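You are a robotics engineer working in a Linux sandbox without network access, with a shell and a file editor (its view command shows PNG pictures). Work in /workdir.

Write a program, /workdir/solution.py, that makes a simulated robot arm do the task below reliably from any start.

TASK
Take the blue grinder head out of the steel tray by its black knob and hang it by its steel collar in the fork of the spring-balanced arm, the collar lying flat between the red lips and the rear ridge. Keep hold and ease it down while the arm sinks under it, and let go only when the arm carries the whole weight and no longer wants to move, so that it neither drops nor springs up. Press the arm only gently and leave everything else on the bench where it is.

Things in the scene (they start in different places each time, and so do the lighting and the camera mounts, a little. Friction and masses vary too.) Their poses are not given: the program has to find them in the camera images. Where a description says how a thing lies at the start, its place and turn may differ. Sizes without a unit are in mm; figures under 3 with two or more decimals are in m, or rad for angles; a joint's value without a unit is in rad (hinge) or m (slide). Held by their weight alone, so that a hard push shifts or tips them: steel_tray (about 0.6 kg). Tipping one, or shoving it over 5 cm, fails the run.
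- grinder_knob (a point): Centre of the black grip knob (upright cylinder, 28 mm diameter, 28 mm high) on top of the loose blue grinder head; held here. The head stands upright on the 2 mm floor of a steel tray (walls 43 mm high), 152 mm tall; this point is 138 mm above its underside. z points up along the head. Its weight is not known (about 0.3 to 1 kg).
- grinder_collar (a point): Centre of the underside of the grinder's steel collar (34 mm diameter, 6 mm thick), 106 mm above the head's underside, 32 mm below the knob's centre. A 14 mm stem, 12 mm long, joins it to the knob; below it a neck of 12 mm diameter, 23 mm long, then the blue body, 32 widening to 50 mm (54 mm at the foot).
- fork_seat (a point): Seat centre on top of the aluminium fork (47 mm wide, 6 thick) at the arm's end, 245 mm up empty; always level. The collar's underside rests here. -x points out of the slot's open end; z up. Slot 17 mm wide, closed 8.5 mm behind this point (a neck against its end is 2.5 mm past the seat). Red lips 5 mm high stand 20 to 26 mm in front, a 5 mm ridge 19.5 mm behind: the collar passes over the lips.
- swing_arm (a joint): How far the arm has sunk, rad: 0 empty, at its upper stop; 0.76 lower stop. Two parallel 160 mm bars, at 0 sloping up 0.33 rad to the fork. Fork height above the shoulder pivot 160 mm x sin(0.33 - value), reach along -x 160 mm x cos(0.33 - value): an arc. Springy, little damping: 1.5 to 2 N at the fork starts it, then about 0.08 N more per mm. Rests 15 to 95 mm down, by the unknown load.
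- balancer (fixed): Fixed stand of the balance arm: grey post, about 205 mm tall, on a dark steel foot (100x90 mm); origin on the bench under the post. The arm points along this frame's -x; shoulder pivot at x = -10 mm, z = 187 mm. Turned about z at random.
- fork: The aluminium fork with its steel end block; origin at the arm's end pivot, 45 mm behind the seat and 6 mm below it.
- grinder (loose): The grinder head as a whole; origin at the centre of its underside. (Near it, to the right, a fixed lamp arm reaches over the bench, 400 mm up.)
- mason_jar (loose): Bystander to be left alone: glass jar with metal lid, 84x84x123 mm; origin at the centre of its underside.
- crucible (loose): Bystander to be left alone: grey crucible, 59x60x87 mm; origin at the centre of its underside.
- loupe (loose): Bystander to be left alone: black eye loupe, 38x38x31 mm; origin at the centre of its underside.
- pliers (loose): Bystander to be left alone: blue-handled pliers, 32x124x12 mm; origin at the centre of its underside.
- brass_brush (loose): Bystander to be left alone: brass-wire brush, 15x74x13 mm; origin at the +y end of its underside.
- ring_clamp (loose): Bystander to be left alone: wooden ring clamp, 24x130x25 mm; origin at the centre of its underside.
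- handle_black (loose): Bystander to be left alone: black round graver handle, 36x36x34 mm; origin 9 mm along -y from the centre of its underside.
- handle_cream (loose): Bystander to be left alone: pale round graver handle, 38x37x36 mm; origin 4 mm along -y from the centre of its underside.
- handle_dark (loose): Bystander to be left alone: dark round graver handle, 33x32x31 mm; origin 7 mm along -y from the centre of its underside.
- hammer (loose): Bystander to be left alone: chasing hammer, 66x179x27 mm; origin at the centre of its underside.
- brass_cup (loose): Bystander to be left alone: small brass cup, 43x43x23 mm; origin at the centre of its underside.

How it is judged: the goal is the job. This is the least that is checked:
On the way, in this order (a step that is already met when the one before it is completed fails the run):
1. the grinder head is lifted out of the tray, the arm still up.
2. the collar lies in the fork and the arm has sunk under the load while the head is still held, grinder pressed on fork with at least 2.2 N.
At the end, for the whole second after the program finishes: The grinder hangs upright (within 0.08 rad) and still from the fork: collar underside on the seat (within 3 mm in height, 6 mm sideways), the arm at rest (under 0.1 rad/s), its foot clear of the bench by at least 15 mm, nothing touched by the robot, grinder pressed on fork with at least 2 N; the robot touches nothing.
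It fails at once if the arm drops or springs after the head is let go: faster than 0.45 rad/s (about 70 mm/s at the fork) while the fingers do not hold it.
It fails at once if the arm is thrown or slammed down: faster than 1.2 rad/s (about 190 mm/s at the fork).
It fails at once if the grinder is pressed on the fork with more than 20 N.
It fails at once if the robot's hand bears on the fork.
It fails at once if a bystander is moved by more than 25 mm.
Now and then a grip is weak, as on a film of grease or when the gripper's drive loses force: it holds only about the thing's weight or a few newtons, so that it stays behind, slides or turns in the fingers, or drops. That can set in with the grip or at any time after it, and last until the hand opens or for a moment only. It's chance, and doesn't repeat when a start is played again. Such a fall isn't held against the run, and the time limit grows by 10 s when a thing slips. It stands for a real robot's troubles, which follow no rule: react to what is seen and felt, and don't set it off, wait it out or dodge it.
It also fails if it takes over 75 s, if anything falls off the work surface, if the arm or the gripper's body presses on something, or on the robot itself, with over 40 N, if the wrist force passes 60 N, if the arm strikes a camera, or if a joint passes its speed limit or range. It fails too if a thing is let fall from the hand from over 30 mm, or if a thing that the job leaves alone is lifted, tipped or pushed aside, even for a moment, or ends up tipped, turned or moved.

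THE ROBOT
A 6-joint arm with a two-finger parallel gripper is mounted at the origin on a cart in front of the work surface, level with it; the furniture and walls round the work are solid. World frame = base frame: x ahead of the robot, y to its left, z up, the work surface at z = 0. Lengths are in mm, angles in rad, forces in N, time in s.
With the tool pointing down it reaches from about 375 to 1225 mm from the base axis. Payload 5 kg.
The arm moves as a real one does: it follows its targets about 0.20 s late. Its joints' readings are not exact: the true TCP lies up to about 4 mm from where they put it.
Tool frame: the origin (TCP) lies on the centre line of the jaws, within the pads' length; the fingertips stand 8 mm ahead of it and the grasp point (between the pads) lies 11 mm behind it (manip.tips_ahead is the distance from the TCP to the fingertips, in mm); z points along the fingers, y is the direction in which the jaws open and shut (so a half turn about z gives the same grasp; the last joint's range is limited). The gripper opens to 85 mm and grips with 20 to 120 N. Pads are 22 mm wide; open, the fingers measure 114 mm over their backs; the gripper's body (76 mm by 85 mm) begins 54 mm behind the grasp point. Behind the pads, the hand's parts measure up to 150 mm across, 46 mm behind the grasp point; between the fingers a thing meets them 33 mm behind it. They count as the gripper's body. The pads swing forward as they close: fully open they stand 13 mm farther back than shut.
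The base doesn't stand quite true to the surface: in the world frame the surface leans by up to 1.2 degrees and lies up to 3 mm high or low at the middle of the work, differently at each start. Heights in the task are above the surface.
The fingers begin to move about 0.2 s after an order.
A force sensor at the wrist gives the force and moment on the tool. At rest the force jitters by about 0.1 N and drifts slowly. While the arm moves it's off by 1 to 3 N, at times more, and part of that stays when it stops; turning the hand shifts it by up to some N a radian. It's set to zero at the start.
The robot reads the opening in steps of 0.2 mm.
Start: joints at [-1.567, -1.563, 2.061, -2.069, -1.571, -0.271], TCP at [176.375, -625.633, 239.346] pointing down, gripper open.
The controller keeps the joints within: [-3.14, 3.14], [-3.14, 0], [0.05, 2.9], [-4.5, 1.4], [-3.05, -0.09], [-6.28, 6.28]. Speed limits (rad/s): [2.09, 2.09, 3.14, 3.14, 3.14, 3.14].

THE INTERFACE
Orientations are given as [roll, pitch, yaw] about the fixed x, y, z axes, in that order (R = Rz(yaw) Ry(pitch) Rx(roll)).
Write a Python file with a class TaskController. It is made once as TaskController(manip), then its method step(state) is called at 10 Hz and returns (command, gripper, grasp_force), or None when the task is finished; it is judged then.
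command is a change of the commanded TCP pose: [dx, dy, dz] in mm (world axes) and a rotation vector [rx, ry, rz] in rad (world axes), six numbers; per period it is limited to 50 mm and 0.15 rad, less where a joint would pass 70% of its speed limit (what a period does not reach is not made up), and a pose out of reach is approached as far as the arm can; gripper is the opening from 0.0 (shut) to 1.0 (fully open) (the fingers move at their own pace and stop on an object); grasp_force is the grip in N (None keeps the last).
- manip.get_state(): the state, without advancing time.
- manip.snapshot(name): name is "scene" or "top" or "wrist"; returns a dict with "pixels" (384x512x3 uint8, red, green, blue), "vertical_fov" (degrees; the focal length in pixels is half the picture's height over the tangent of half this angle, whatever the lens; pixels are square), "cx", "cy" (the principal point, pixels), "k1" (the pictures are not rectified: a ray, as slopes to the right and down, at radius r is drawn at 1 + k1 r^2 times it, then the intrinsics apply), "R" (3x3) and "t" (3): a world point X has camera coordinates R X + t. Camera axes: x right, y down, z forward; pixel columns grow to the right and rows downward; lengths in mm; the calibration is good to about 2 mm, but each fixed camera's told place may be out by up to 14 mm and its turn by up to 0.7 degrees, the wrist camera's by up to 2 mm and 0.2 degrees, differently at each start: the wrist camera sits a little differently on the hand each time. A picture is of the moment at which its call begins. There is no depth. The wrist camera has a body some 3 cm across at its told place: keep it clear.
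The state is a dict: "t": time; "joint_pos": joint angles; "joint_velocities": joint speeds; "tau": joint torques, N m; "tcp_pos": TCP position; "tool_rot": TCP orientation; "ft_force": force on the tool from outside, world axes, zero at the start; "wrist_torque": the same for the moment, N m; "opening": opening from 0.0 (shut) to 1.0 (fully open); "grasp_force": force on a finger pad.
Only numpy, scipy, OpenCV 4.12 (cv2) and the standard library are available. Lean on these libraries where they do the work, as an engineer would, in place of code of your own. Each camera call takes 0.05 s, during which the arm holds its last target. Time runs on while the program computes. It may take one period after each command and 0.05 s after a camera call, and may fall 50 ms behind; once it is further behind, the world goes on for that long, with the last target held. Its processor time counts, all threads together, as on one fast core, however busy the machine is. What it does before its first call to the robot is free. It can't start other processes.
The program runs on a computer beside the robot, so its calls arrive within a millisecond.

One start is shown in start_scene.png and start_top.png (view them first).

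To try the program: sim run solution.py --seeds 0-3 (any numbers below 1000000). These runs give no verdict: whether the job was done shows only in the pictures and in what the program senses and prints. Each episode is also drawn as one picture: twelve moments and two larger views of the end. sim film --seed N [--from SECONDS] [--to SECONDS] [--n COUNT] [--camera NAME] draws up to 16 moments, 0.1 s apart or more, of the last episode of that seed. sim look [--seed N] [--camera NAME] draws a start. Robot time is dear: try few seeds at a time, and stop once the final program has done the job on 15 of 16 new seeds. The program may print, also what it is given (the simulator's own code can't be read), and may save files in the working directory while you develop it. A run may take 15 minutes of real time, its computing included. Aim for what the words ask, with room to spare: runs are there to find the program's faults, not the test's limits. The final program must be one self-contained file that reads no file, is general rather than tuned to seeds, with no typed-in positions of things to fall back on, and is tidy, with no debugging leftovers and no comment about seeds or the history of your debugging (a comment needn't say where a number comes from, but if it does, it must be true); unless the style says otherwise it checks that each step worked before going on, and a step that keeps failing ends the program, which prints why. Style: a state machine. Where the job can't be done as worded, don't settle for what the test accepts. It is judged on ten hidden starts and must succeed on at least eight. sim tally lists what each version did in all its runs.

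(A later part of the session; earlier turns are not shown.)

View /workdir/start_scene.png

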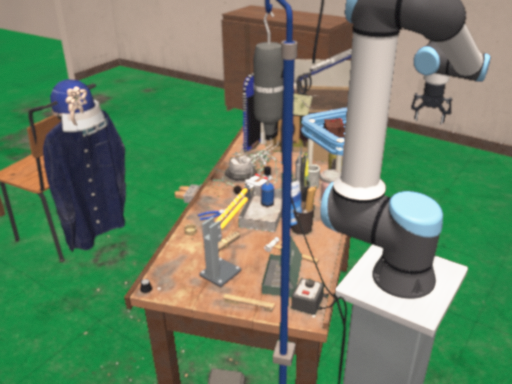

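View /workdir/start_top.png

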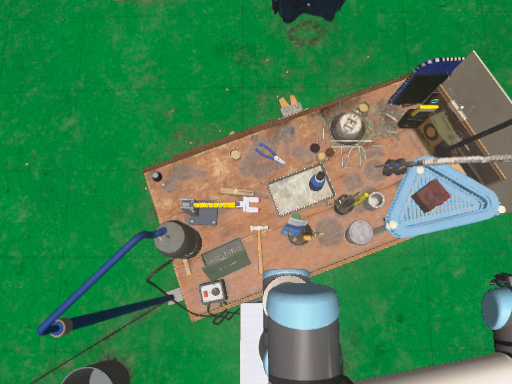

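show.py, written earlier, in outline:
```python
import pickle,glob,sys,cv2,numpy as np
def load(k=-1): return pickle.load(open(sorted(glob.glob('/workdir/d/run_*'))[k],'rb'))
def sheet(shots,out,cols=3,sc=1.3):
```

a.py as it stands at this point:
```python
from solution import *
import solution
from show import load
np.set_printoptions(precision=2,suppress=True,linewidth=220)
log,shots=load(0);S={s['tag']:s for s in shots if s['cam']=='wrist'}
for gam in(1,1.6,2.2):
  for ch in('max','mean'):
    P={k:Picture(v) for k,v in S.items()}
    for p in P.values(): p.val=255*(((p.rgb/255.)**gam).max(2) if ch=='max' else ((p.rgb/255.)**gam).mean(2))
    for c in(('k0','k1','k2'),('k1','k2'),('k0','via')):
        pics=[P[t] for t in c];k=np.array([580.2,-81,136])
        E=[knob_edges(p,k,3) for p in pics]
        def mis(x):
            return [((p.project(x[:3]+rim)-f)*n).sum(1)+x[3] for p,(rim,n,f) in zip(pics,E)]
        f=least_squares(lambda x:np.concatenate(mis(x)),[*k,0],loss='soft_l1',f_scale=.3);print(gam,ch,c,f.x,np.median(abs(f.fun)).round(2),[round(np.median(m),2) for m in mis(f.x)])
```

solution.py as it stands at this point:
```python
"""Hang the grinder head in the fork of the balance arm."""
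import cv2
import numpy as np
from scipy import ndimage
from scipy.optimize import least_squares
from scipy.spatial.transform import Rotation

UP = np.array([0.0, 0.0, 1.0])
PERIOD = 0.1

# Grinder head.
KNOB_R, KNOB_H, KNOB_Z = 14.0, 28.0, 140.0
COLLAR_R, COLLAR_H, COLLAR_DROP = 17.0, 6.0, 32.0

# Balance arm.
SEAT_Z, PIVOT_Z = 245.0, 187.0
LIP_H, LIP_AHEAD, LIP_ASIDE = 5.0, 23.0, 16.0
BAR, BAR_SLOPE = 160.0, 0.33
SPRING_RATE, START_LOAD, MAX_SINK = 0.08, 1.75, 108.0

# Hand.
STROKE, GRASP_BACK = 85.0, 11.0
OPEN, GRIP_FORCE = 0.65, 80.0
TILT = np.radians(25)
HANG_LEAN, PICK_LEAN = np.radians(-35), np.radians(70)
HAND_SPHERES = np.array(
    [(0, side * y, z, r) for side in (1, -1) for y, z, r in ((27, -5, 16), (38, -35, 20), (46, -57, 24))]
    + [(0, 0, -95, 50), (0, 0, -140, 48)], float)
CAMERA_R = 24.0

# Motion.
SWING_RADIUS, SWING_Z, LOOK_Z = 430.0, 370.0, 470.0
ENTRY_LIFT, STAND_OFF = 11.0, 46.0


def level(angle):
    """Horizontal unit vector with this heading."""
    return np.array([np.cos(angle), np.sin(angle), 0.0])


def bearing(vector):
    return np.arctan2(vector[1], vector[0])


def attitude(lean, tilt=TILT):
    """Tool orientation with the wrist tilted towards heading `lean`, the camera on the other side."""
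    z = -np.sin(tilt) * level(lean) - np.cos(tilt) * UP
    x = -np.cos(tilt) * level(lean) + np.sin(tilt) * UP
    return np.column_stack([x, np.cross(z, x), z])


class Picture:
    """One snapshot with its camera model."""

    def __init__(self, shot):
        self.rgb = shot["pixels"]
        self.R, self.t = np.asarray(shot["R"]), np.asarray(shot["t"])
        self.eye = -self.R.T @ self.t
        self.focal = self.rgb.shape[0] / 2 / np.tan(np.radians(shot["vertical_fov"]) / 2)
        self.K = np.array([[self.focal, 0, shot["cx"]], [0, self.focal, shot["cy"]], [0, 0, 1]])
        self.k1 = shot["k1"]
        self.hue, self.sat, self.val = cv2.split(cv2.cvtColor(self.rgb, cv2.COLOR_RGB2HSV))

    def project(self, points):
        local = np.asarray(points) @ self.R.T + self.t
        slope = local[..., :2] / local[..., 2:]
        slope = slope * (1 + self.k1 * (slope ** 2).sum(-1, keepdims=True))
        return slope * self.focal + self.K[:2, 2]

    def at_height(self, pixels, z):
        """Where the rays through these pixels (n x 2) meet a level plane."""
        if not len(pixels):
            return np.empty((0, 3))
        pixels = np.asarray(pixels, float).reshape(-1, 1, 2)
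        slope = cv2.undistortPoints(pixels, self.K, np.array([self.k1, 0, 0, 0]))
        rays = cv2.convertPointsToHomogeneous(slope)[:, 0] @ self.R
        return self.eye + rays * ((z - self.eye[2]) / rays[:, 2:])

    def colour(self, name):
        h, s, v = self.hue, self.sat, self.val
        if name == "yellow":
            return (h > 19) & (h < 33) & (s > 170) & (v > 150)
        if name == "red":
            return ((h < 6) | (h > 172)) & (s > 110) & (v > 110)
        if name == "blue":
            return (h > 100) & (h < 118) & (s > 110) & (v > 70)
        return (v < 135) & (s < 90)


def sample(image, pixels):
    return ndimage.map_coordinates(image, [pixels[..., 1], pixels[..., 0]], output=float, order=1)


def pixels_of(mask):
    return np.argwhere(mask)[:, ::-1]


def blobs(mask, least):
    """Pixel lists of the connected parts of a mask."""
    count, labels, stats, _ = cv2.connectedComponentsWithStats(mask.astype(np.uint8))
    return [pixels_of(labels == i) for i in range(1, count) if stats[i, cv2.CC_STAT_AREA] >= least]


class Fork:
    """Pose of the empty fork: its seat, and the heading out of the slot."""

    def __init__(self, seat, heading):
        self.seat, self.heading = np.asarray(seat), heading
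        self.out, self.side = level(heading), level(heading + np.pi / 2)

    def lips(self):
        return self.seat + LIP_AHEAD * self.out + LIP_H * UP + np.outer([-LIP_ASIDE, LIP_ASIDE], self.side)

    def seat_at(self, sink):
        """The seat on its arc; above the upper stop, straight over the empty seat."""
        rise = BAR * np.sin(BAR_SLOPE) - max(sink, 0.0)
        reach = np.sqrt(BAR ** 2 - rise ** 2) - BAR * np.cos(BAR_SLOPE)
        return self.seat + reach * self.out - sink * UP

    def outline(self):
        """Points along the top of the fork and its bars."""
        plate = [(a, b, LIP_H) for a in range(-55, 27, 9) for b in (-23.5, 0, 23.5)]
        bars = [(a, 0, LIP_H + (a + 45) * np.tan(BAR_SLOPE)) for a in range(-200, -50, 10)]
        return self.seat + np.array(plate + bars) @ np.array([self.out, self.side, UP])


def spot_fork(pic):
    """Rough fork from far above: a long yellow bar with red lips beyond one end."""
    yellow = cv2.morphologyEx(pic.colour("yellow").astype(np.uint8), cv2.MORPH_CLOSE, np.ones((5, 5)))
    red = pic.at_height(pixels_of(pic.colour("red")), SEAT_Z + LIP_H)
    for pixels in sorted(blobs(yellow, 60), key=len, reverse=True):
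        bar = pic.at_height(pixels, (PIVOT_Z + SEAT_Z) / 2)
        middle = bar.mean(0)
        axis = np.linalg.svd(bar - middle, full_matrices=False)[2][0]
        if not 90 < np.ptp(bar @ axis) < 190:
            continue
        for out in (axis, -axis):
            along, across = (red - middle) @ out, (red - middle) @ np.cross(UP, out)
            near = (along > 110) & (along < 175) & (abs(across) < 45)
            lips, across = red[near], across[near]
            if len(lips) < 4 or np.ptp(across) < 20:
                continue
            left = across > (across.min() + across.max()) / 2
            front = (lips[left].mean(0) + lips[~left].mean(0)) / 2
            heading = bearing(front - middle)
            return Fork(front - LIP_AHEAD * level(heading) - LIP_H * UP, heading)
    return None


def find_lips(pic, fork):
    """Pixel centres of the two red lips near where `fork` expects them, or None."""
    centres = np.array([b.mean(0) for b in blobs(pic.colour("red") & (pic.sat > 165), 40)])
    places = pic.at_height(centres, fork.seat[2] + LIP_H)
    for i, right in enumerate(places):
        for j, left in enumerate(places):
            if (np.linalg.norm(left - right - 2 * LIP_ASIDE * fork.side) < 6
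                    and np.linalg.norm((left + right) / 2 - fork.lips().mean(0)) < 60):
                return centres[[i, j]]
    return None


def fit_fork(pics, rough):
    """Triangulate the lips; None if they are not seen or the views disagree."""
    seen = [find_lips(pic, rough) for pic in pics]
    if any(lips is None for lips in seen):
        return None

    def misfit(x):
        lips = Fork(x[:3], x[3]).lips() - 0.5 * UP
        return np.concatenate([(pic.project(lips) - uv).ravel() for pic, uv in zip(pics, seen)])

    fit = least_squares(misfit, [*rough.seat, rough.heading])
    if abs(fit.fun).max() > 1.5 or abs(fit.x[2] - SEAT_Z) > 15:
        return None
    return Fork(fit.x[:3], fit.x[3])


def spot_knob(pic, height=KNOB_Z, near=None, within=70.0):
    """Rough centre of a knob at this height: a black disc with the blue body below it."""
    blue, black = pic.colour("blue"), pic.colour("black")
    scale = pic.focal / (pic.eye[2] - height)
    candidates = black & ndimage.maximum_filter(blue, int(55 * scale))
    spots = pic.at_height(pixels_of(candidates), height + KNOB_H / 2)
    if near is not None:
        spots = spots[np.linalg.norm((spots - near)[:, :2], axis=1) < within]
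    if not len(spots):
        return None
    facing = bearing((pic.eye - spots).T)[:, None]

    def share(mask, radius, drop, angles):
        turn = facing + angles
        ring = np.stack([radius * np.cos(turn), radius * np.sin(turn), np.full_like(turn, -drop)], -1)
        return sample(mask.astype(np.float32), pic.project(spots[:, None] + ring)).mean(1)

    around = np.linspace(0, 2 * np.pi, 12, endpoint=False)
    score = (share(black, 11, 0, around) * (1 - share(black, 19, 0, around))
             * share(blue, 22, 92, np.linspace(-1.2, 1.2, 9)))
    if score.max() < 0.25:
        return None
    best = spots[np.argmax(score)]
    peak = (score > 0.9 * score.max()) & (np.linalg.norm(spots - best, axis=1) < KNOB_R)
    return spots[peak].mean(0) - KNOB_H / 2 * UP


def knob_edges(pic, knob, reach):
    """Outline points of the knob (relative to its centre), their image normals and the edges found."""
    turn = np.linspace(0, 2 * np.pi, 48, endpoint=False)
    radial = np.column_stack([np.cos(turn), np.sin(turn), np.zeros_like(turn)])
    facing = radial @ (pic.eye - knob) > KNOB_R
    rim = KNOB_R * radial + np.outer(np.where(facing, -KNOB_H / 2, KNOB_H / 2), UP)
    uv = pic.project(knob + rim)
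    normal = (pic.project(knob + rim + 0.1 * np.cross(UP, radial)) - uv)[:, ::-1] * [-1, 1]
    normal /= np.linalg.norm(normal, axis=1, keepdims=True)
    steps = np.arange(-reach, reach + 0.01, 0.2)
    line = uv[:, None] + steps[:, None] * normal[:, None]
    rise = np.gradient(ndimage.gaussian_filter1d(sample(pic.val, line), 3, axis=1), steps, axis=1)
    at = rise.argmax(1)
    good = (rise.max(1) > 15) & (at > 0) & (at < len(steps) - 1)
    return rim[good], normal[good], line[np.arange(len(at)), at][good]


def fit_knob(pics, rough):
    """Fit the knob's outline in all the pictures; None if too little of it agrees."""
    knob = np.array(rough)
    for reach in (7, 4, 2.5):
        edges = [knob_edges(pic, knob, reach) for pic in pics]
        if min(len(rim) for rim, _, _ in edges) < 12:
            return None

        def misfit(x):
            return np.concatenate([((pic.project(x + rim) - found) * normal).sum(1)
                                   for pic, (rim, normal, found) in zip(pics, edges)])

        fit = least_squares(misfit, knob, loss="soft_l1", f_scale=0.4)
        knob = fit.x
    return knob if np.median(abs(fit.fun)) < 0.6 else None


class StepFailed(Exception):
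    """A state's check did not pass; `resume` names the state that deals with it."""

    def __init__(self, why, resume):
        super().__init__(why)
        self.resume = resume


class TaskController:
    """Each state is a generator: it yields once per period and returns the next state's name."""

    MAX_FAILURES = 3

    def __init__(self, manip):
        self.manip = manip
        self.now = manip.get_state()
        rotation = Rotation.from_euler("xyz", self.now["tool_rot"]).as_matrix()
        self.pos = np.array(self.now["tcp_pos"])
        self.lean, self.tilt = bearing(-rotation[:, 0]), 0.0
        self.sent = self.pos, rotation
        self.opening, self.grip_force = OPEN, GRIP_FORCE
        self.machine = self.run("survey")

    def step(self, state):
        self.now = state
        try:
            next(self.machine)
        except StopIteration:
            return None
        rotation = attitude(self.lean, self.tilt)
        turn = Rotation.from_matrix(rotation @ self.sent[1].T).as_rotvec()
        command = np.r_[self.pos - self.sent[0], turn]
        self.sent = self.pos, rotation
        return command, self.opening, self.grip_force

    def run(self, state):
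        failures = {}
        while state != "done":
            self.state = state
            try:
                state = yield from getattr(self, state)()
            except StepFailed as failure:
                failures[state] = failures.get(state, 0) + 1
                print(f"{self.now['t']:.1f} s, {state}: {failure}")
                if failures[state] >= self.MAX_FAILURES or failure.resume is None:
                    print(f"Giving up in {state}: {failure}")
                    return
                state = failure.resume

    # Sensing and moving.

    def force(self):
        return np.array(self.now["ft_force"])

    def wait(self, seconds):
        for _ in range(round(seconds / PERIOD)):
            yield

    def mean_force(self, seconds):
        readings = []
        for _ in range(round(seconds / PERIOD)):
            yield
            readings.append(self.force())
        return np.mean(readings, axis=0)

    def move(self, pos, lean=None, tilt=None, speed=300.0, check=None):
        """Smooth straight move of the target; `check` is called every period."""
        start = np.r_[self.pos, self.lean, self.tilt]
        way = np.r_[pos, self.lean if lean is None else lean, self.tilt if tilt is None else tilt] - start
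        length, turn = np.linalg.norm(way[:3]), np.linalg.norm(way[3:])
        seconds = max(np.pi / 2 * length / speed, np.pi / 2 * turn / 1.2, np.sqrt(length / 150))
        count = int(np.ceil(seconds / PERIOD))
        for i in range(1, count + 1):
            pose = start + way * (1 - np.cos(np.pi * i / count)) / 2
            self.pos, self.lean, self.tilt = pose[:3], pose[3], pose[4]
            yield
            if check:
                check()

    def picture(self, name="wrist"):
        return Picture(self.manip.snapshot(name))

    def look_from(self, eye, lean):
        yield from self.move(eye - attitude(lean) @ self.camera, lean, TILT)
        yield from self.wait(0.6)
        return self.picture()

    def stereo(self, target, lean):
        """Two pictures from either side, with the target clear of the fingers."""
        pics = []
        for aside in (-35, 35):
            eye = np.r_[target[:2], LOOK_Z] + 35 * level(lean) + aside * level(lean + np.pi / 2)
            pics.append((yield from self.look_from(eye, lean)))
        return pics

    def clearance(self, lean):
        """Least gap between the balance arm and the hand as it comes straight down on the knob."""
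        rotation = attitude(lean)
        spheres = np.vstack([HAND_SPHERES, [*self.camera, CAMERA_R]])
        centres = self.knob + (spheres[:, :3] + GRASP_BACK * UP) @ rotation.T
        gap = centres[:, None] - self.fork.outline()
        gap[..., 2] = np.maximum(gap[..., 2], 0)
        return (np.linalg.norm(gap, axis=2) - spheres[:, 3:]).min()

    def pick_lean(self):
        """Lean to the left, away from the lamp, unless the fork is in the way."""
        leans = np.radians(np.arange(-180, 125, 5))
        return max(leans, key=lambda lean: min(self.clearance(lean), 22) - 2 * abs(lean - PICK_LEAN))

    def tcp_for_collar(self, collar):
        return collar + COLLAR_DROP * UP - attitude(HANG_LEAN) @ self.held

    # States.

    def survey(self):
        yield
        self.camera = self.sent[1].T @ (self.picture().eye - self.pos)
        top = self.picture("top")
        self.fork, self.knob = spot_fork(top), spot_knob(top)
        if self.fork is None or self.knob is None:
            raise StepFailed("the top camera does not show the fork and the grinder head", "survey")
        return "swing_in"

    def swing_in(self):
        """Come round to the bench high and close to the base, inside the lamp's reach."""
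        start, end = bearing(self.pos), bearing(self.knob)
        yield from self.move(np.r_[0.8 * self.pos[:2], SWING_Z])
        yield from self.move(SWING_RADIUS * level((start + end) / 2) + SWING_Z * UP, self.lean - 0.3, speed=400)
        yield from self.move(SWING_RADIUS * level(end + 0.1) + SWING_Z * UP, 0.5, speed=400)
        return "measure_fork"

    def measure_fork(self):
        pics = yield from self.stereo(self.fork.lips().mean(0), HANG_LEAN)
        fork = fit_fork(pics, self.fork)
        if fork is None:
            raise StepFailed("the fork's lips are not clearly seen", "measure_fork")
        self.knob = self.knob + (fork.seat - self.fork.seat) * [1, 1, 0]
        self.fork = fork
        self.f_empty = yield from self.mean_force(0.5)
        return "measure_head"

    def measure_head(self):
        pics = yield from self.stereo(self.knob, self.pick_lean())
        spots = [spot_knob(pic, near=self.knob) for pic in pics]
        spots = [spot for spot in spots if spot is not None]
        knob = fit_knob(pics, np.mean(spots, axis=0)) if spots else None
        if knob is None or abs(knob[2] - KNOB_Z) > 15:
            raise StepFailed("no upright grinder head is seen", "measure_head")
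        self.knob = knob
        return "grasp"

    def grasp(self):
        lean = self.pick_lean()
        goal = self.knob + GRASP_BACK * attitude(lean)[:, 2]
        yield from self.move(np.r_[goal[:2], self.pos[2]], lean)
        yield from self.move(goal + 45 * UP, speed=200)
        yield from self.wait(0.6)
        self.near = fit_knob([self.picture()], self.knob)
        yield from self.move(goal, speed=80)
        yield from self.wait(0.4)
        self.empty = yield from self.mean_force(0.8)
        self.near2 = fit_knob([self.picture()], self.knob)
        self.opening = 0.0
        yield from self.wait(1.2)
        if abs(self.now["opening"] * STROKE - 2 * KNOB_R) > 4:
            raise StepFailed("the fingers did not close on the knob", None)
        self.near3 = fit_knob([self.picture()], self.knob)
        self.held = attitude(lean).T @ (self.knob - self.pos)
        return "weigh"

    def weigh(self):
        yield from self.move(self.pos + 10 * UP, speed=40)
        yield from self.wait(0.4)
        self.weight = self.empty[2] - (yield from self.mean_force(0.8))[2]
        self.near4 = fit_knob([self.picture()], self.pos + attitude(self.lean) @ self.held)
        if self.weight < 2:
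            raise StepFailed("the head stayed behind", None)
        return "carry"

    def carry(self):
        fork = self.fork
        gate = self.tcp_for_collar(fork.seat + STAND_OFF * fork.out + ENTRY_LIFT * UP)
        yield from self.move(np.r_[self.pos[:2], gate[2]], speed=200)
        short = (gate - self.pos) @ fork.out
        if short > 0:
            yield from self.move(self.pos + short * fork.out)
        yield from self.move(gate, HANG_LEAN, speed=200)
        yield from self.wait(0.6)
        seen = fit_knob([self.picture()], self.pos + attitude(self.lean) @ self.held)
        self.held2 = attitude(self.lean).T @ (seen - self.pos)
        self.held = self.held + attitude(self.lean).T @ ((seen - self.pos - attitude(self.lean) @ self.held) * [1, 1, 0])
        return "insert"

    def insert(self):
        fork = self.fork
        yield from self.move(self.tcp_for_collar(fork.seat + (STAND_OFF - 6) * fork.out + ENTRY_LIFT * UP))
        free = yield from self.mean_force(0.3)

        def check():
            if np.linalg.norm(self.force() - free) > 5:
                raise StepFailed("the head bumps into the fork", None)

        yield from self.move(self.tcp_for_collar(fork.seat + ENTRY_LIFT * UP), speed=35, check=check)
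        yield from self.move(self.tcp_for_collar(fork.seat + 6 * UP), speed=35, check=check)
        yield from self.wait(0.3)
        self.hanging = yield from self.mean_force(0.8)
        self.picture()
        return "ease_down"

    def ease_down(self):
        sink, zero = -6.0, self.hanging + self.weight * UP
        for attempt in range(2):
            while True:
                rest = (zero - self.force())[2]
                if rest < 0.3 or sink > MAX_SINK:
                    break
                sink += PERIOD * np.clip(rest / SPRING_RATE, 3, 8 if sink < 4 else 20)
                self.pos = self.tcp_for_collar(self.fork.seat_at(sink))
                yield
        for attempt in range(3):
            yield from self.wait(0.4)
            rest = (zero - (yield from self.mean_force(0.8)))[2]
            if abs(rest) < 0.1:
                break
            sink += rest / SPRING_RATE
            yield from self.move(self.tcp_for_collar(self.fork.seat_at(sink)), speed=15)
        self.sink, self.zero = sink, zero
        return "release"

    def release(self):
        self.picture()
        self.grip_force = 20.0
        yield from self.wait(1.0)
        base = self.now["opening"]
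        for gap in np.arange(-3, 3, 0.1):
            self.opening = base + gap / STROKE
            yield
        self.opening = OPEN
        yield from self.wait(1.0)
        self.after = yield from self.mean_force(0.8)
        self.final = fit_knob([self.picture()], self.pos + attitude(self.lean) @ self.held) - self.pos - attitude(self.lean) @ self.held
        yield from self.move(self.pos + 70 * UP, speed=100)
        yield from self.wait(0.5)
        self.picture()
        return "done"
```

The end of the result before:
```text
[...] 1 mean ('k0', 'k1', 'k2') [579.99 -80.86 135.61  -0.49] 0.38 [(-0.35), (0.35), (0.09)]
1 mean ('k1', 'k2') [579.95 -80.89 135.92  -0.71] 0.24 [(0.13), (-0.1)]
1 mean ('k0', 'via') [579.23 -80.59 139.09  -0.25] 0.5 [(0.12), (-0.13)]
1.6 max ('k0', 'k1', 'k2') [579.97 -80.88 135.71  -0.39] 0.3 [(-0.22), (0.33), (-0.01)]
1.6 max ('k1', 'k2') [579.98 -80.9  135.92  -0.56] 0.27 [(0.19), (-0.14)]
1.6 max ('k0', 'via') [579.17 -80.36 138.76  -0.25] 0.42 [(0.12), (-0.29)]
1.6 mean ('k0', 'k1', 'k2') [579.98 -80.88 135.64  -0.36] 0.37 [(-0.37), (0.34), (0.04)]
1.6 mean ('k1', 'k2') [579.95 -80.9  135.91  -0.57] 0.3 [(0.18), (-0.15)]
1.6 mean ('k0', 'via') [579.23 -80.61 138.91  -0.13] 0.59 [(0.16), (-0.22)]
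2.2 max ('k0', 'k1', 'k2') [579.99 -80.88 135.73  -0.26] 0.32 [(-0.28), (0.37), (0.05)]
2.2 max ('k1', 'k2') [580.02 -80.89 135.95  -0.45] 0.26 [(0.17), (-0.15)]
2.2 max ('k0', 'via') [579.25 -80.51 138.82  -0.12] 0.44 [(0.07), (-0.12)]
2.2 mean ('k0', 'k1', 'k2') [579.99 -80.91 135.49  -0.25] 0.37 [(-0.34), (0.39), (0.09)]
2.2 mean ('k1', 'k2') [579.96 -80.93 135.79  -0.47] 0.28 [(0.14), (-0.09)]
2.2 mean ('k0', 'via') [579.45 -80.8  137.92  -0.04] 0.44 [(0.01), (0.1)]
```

```bash
cd /workdir; python3 - <<'E'
s=open('solution.py').read()
s=s.replace('''            return np.concatenate([((pic.project(x + rim) - found) * normal).sum(1)
                                   for pic, (rim, normal, found) in zip(pics, edges)])

        fit = least_squares(misfit, knob, loss="soft_l1", f_scale=0.4)
        knob = fit.x
''','''            gaps = [((pic.project(x[:3] + rim) - found) * normal).sum(1) - x[3]
                    for pic, (rim, normal, found) in zip(pics, edges)]
            return np.concatenate(gaps + [[x[3] - EDGE_BIAS]])

        fit = least_squares(misfit, [*knob, EDGE_BIAS], loss="soft_l1", f_scale=0.4)
        knob = fit.x[:3]
''').replace("# Motion.","EDGE_BIAS = 0.6  # pixels by which the knob's outline is seen too small\n\n# Motion.")
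open('solution.py','w').write(s)
E
cat > go.sh <<'E'
cat solution.py wrap.txt > dev.py; sim run dev.py --seeds $1
E
bash go.sh 1; python3 show.py
```

View /workdir/m1.png

View /workdir/m2.png

```text
seed 1: ran (47.75 s)
  peaks (forces smoothed over 0.04 s; joint_speed as a share of its limit): {'wrist_N': 8.05, 'joint_speed': 0.61}
  printed:
    lean=-0.61 knob=[579.72 -80.54 136.09] f_empty=[-0.75  0.44  0.25] near=[579.65 -80.64 134.37] empty=[-0.28  0.16  0.32] near2=[579.7  -80.56 133.92] near3=[581.27 -81.83 135.7 ] held=[  0.9   -2.39 -10.58] weight=7.35 near4=[580.75 -81.6  144.94] held2=[  4.24  -2.39 -17.75] hanging=[-0.79  0.53 -6.87] sink=69.28 zero=[-0.79  0.53  0.48] after=[-0.71  0.53  0.37] final=[ 0.55 -0.1  -0.36] seat=[502.44 132.57 242.91] heading=-1.77
    survey@0.0 swing_in@0.1 measure_fork@4.2 measure_head@8.3 grasp@12.7 weigh@18.7 carry@20.4 insert@24.5 ease_down@28.4 release@35.9
seed 1 drawn, picture: /workdir/pics/film_3_1.png
1 run
```

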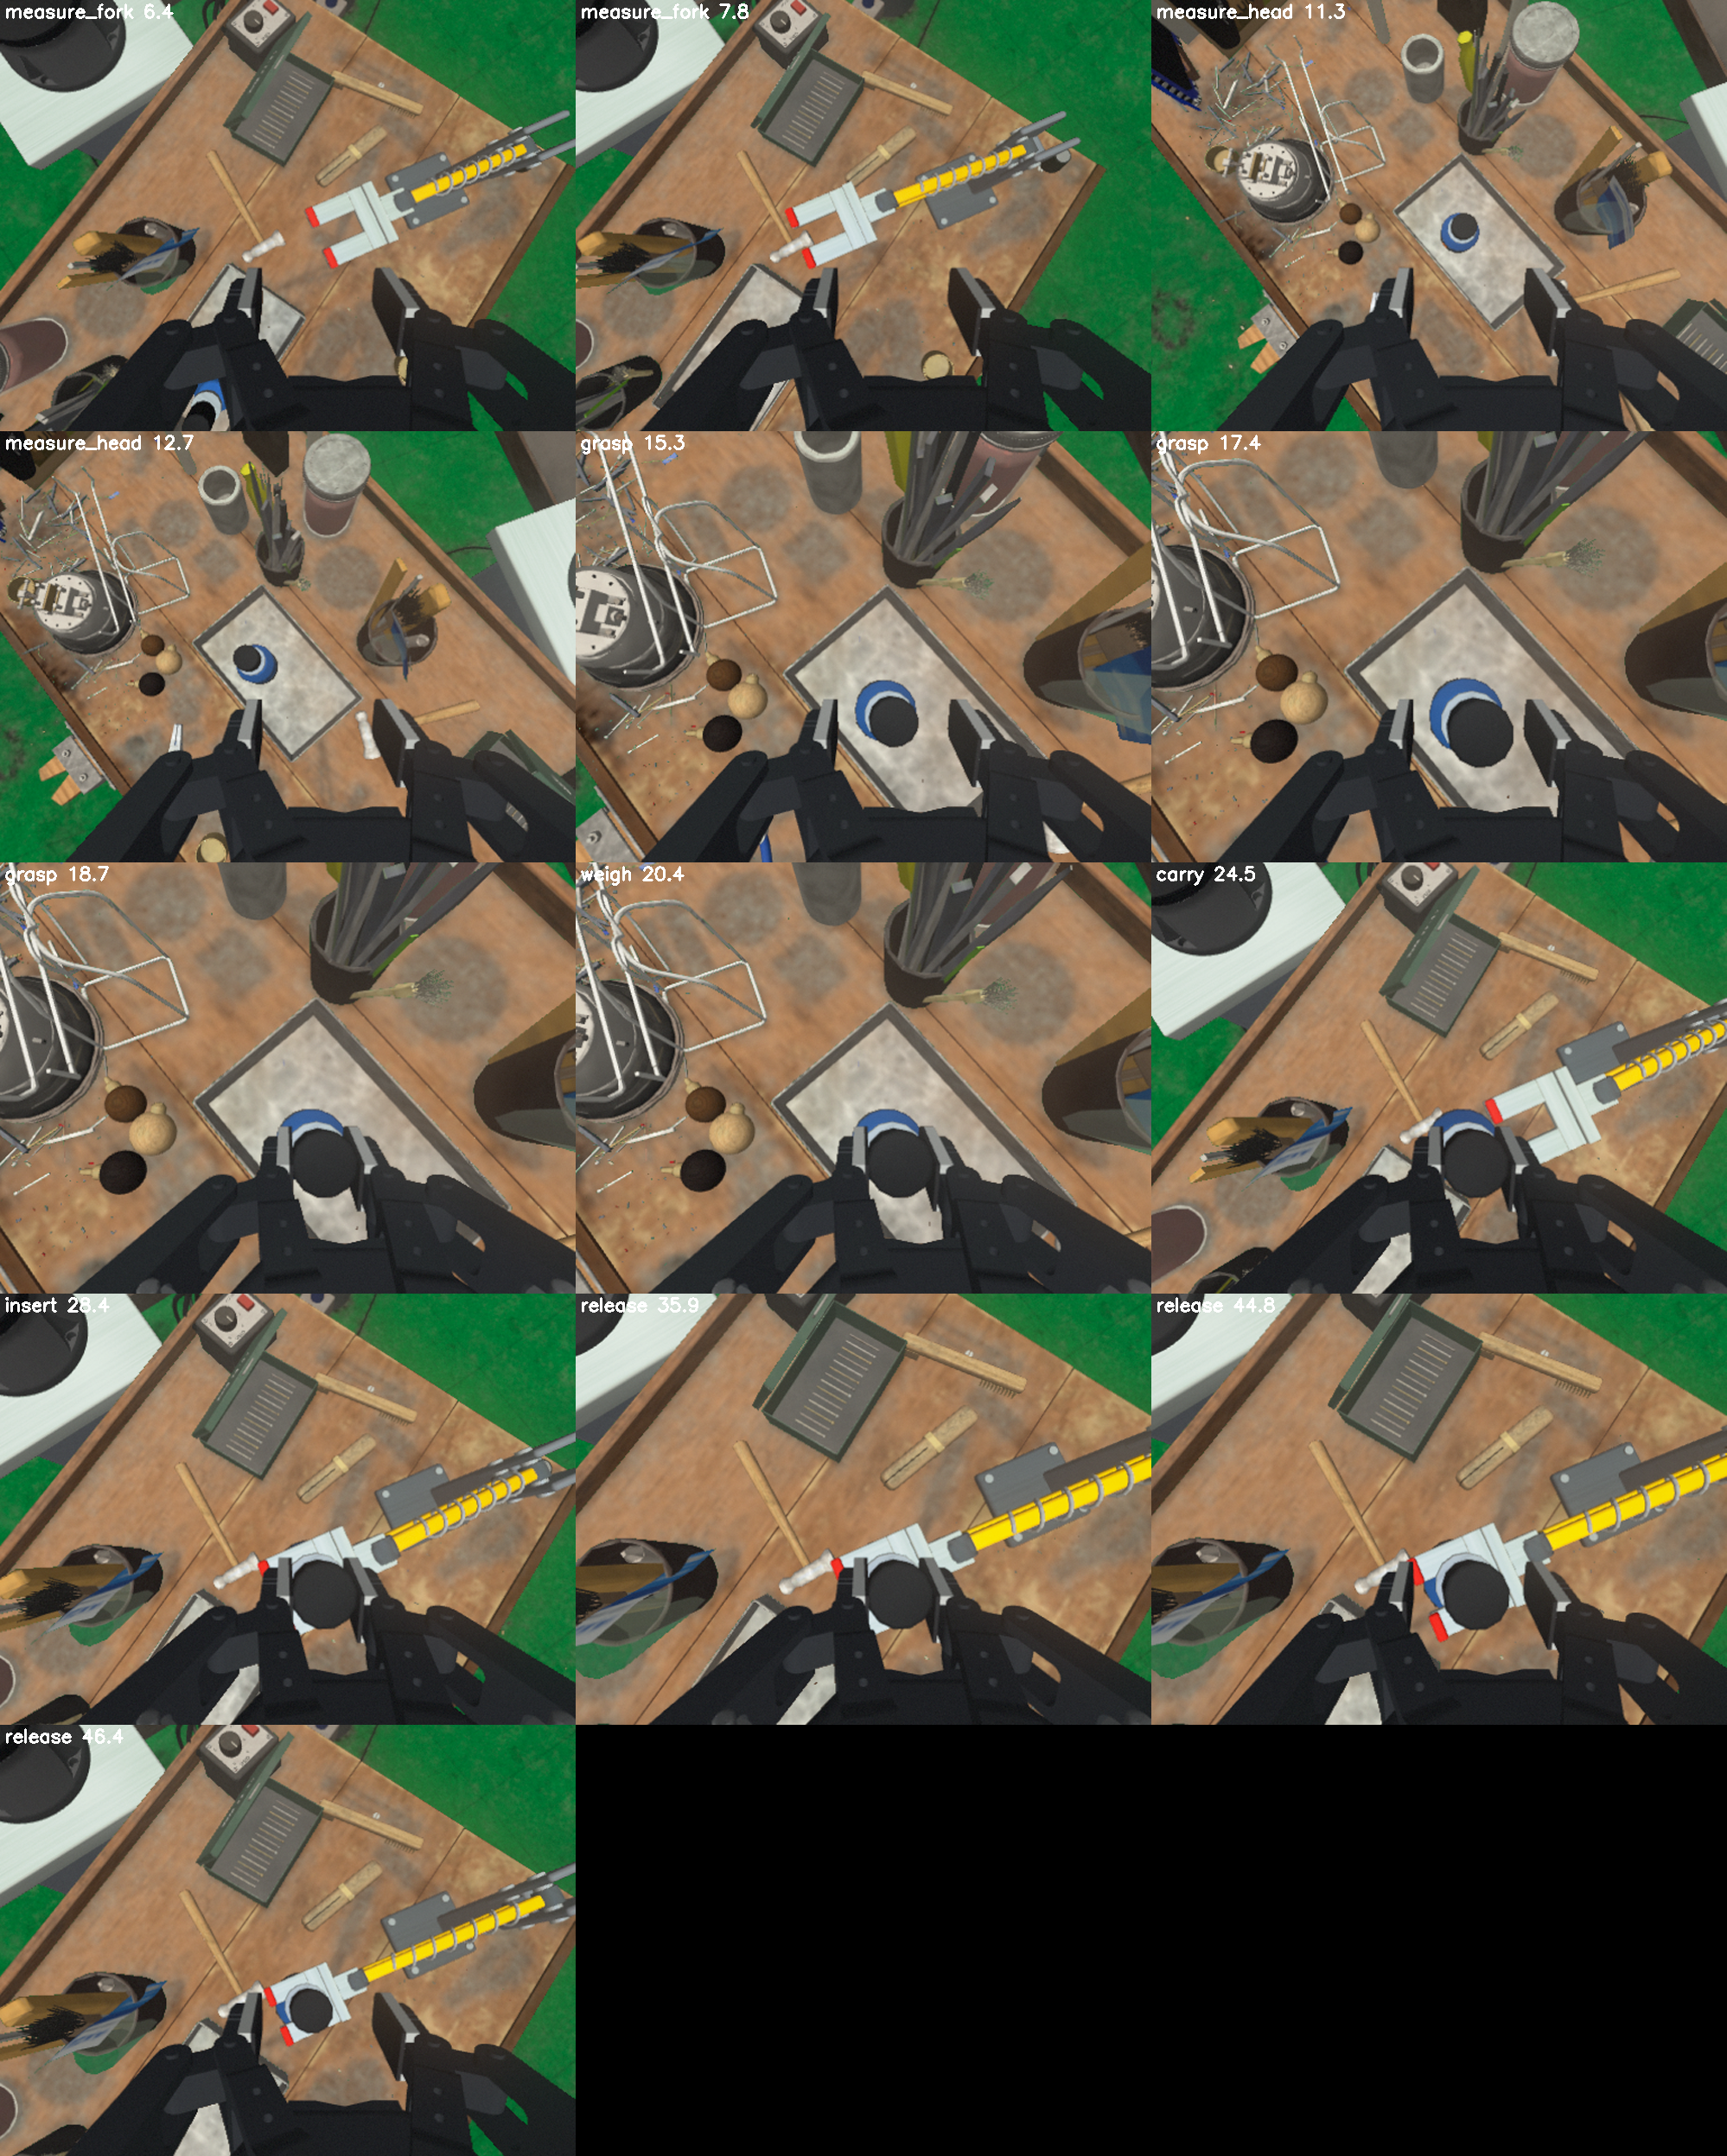

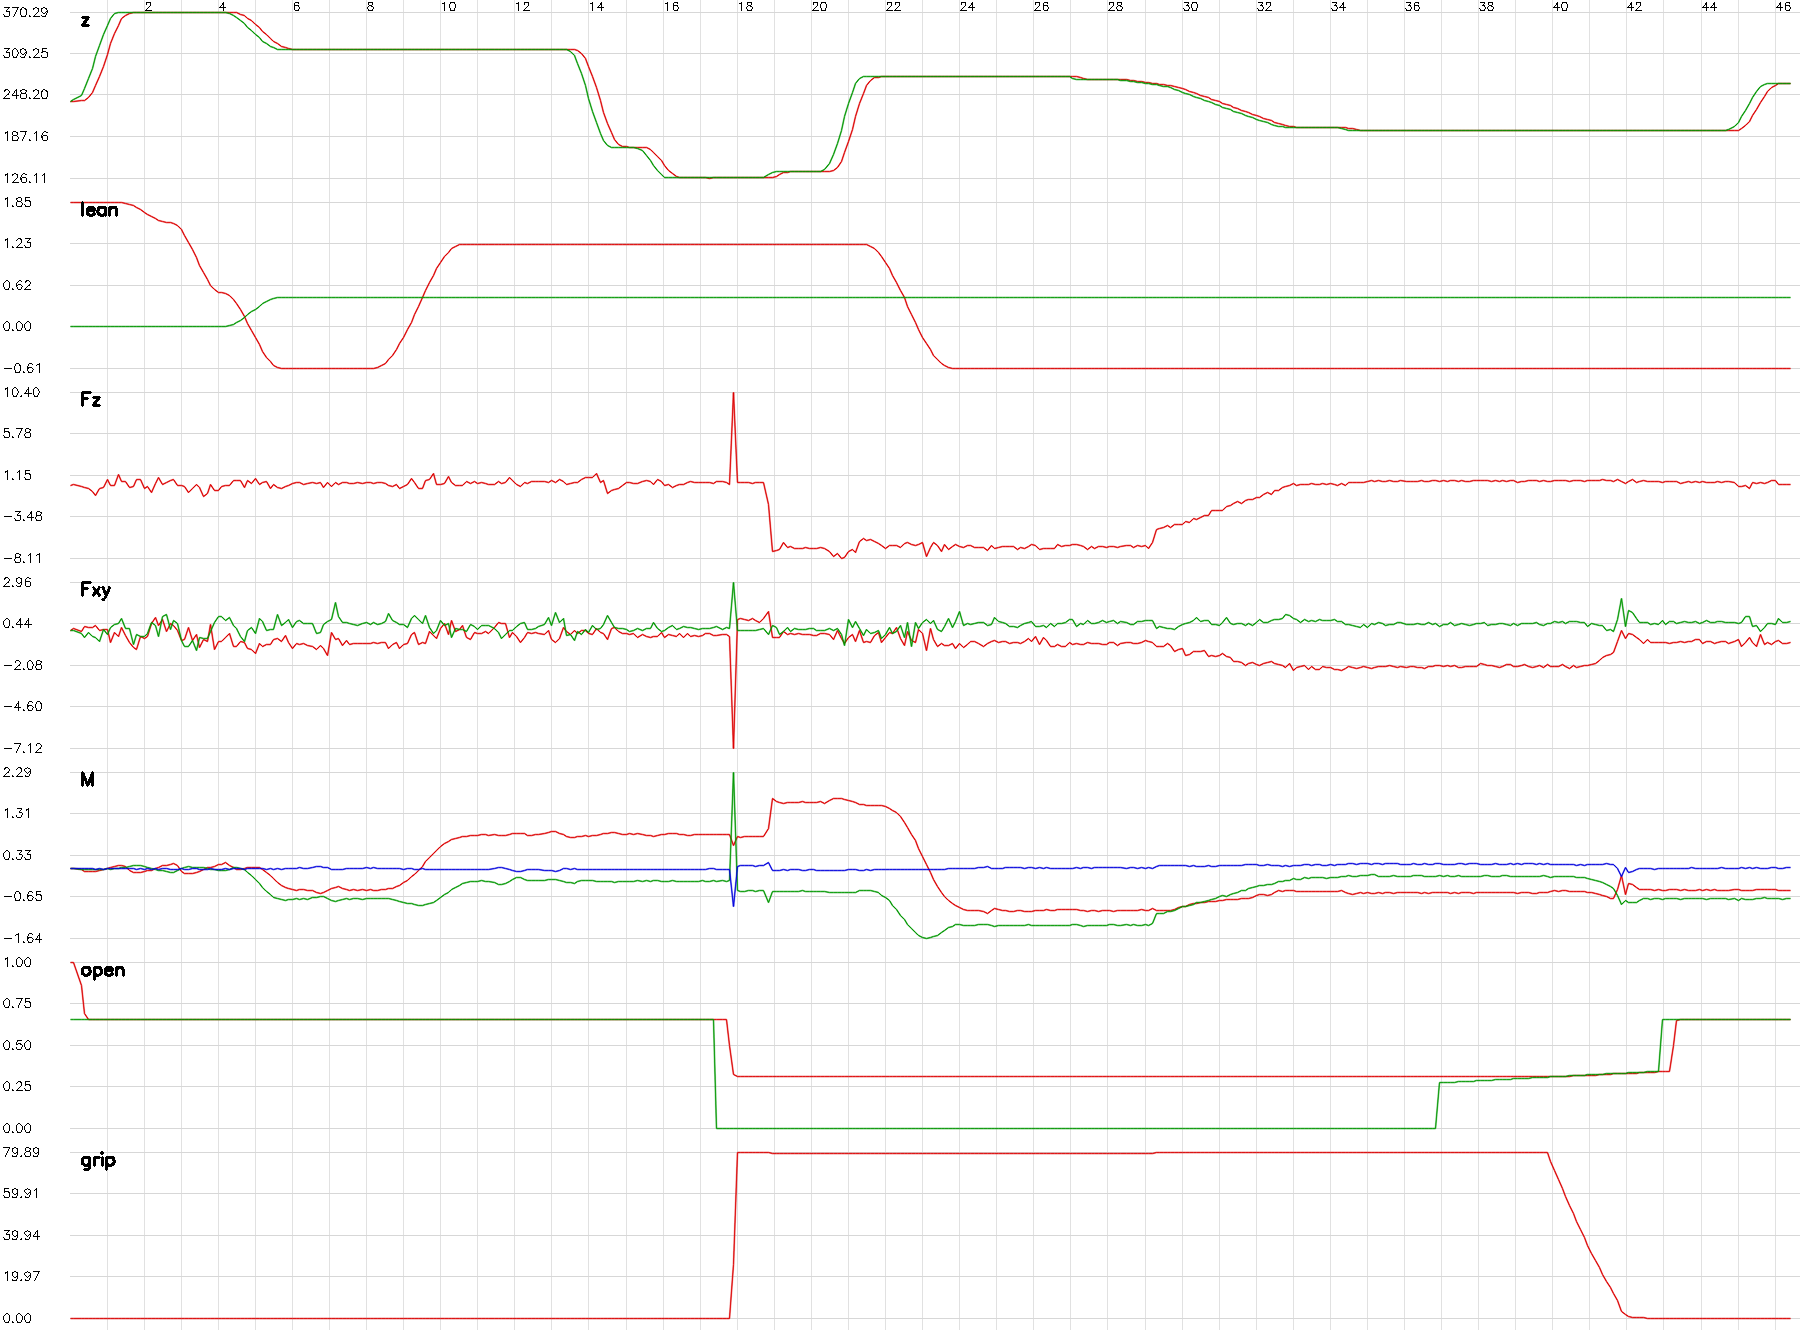

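```bash
cd /workdir; cat > a.py <<'E'
from solution import *
from show import load
np.set_printoptions(precision=2,suppress=True,linewidth=220)
log,shots=load()
for l in log:
    if 39.5<l['t']<43.3 or 28.7<l['t']<29.8: print('%.2f oc %.2f op %.2f g %.2f z %.1f'%(l['t'],l['oc']*85,l['opening']*85,l['grasp_force'],l['tcp_pos'][2]),l['ft_force'])
cv2.imwrite('m1.png',np.vstack([np.hstack([cv2.resize(shots[i]['pixels'][205:335,230:350,::-1],None,fx=5,fy=5,interpolation=cv2.INTER_CUBIC) for i in r]) for r in((7,8,10),(11,12,13))]))
E
python3 a.py
```

View /workdir/m1.png

View /workdir/pics/film_3_1.png

```text
28.80 oc 0.00 op 26.13 g 79.30 z 268.8 [-0.77  0.59 -6.77]
28.90 oc 0.00 op 26.13 g 79.31 z 268.0 [-0.71  0.57 -6.85]
29.00 oc 0.00 op 26.13 g 79.30 z 267.2 [-0.58  0.63 -6.71]
29.10 oc 0.00 op 26.13 g 79.30 z 266.4 [-0.68  0.63 -6.99]
29.20 oc 0.00 op 26.13 g 79.33 z 265.6 [-0.71  0.62 -6.39]
29.30 oc 0.00 op 26.13 g 79.47 z 264.9 [-0.99  0.14 -4.89]
29.40 oc 0.00 op 26.13 g 79.47 z 264.1 [-0.99  0.27 -4.79]
29.50 oc 0.00 op 26.13 g 79.48 z 263.3 [-0.98  0.19 -4.74]
29.60 oc 0.00 op 26.13 g 79.48 z 262.5 [-0.8   0.11 -4.49]
29.70 oc 0.00 op 26.13 g 79.50 z 261.7 [-0.93  0.16 -4.68]
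39.55 oc 25.73 op 26.13 g 79.87 z 195.6 [-2.17  0.49  0.56]
39.65 oc 25.83 op 26.13 g 79.87 z 195.6 [-2.09  0.36  0.45]
39.75 oc 25.93 op 26.13 g 79.87 z 195.6 [-2.23  0.31  0.48]
39.85 oc 26.03 op 26.13 g 79.61 z 195.6 [-2.08  0.44  0.4 ]
39.95 oc 26.13 op 26.13 g 75.10 z 195.6 [-2.14  0.44  0.43]
40.05 oc 26.23 op 26.13 g 70.88 z 195.6 [-2.17  0.56  0.54]
40.15 oc 26.33 op 26.32 g 66.70 z 195.6 [-2.15  0.52  0.53]
40.25 oc 26.43 op 26.32 g 62.55 z 195.6 [-2.06  0.55  0.52]
40.35 oc 26.53 op 26.51 g 58.44 z 195.6 [-2.17  0.45  0.49]
40.45 oc 26.63 op 26.51 g 54.38 z 195.6 [-2.29  0.58  0.43]
40.55 oc 26.73 op 26.70 g 50.36 z 195.6 [-2.09  0.55  0.51]
40.65 oc 26.83 op 26.70 g 46.39 z 195.6 [-2.23  0.55  0.5 ]
40.75 oc 26.93 op 26.70 g 42.47 z 195.6 [-2.16  0.5   0.49]
40.85 oc 27.03 op 26.89 g 38.62 z 195.6 [-2.09  0.49  0.43]
40.95 oc 27.13 op 26.89 g 34.85 z 195.6 [-2.12  0.26  0.49]
41.05 oc 27.23 op 27.09 g 31.16 z 195.6 [-2.04  0.43  0.5 ]
41.15 oc 27.33 op 27.09 g 27.57 z 195.6 [-1.96  0.35  0.55]
41.25 oc 27.43 op 27.28 g 24.09 z 195.6 [-1.79  0.35  0.52]
41.35 oc 27.53 op 27.28 g 20.74 z 195.6 [-1.62  0.32  0.6 ]
41.45 oc 27.63 op 27.47 g 17.57 z 195.6 [-1.51  0.04  0.54]
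41.55 oc 27.73 op 27.47 g 14.60 z 195.6 [-1.42  0.04  0.55]
41.65 oc 27.83 op 27.66 g 11.83 z 195.6 [-1.34 -0.05  0.38]
41.75 oc 27.93 op 27.66 g 8.39 z 195.6 [-0.65  0.67  0.61]
41.85 oc 28.03 op 27.66 g 3.33 z 195.7 [0.04 1.99 0.46]
41.95 oc 28.13 op 27.85 g 1.45 z 195.7 [-0.45  0.24  0.26]
42.05 oc 28.23 op 27.85 g 0.83 z 195.7 [-0.14  1.22  0.44]
42.15 oc 28.33 op 28.05 g 0.33 z 195.7 [-0.25  1.1   0.69]
42.25 oc 28.43 op 28.05 g 0.18 z 195.7 [-0.43  0.75  0.31]
42.35 oc 28.53 op 28.24 g 0.06 z 195.7 [-0.53  0.5   0.43]
42.45 oc 28.63 op 28.24 g 0.00 z 195.7 [-0.77  0.5   0.52]
42.55 oc 28.73 op 28.43 g 0.00 z 195.7 [-0.54  0.5   0.37]
42.65 oc 28.83 op 28.43 g 0.00 z 195.7 [-0.72  0.38  0.4 ]
42.75 oc 28.93 op 28.62 g 0.00 z 195.7 [-0.69  0.43  0.39]
42.85 oc 29.03 op 28.81 g 0.00 z 195.7 [-0.71  0.37  0.45]
42.95 oc 55.25 op 28.81 g 0.00 z 195.7 [-0.7   0.59  0.35]
43.05 oc 55.25 op 29.01 g 0.00 z 195.7 [-0.73  0.41  0.37]
43.15 oc 55.25 op 29.01 g 0.00 z 195.7 [-0.75  0.53  0.45]
43.25 oc 55.25 op 42.26 g 0.00 z 195.7 [-0.71  0.59  0.47]
```

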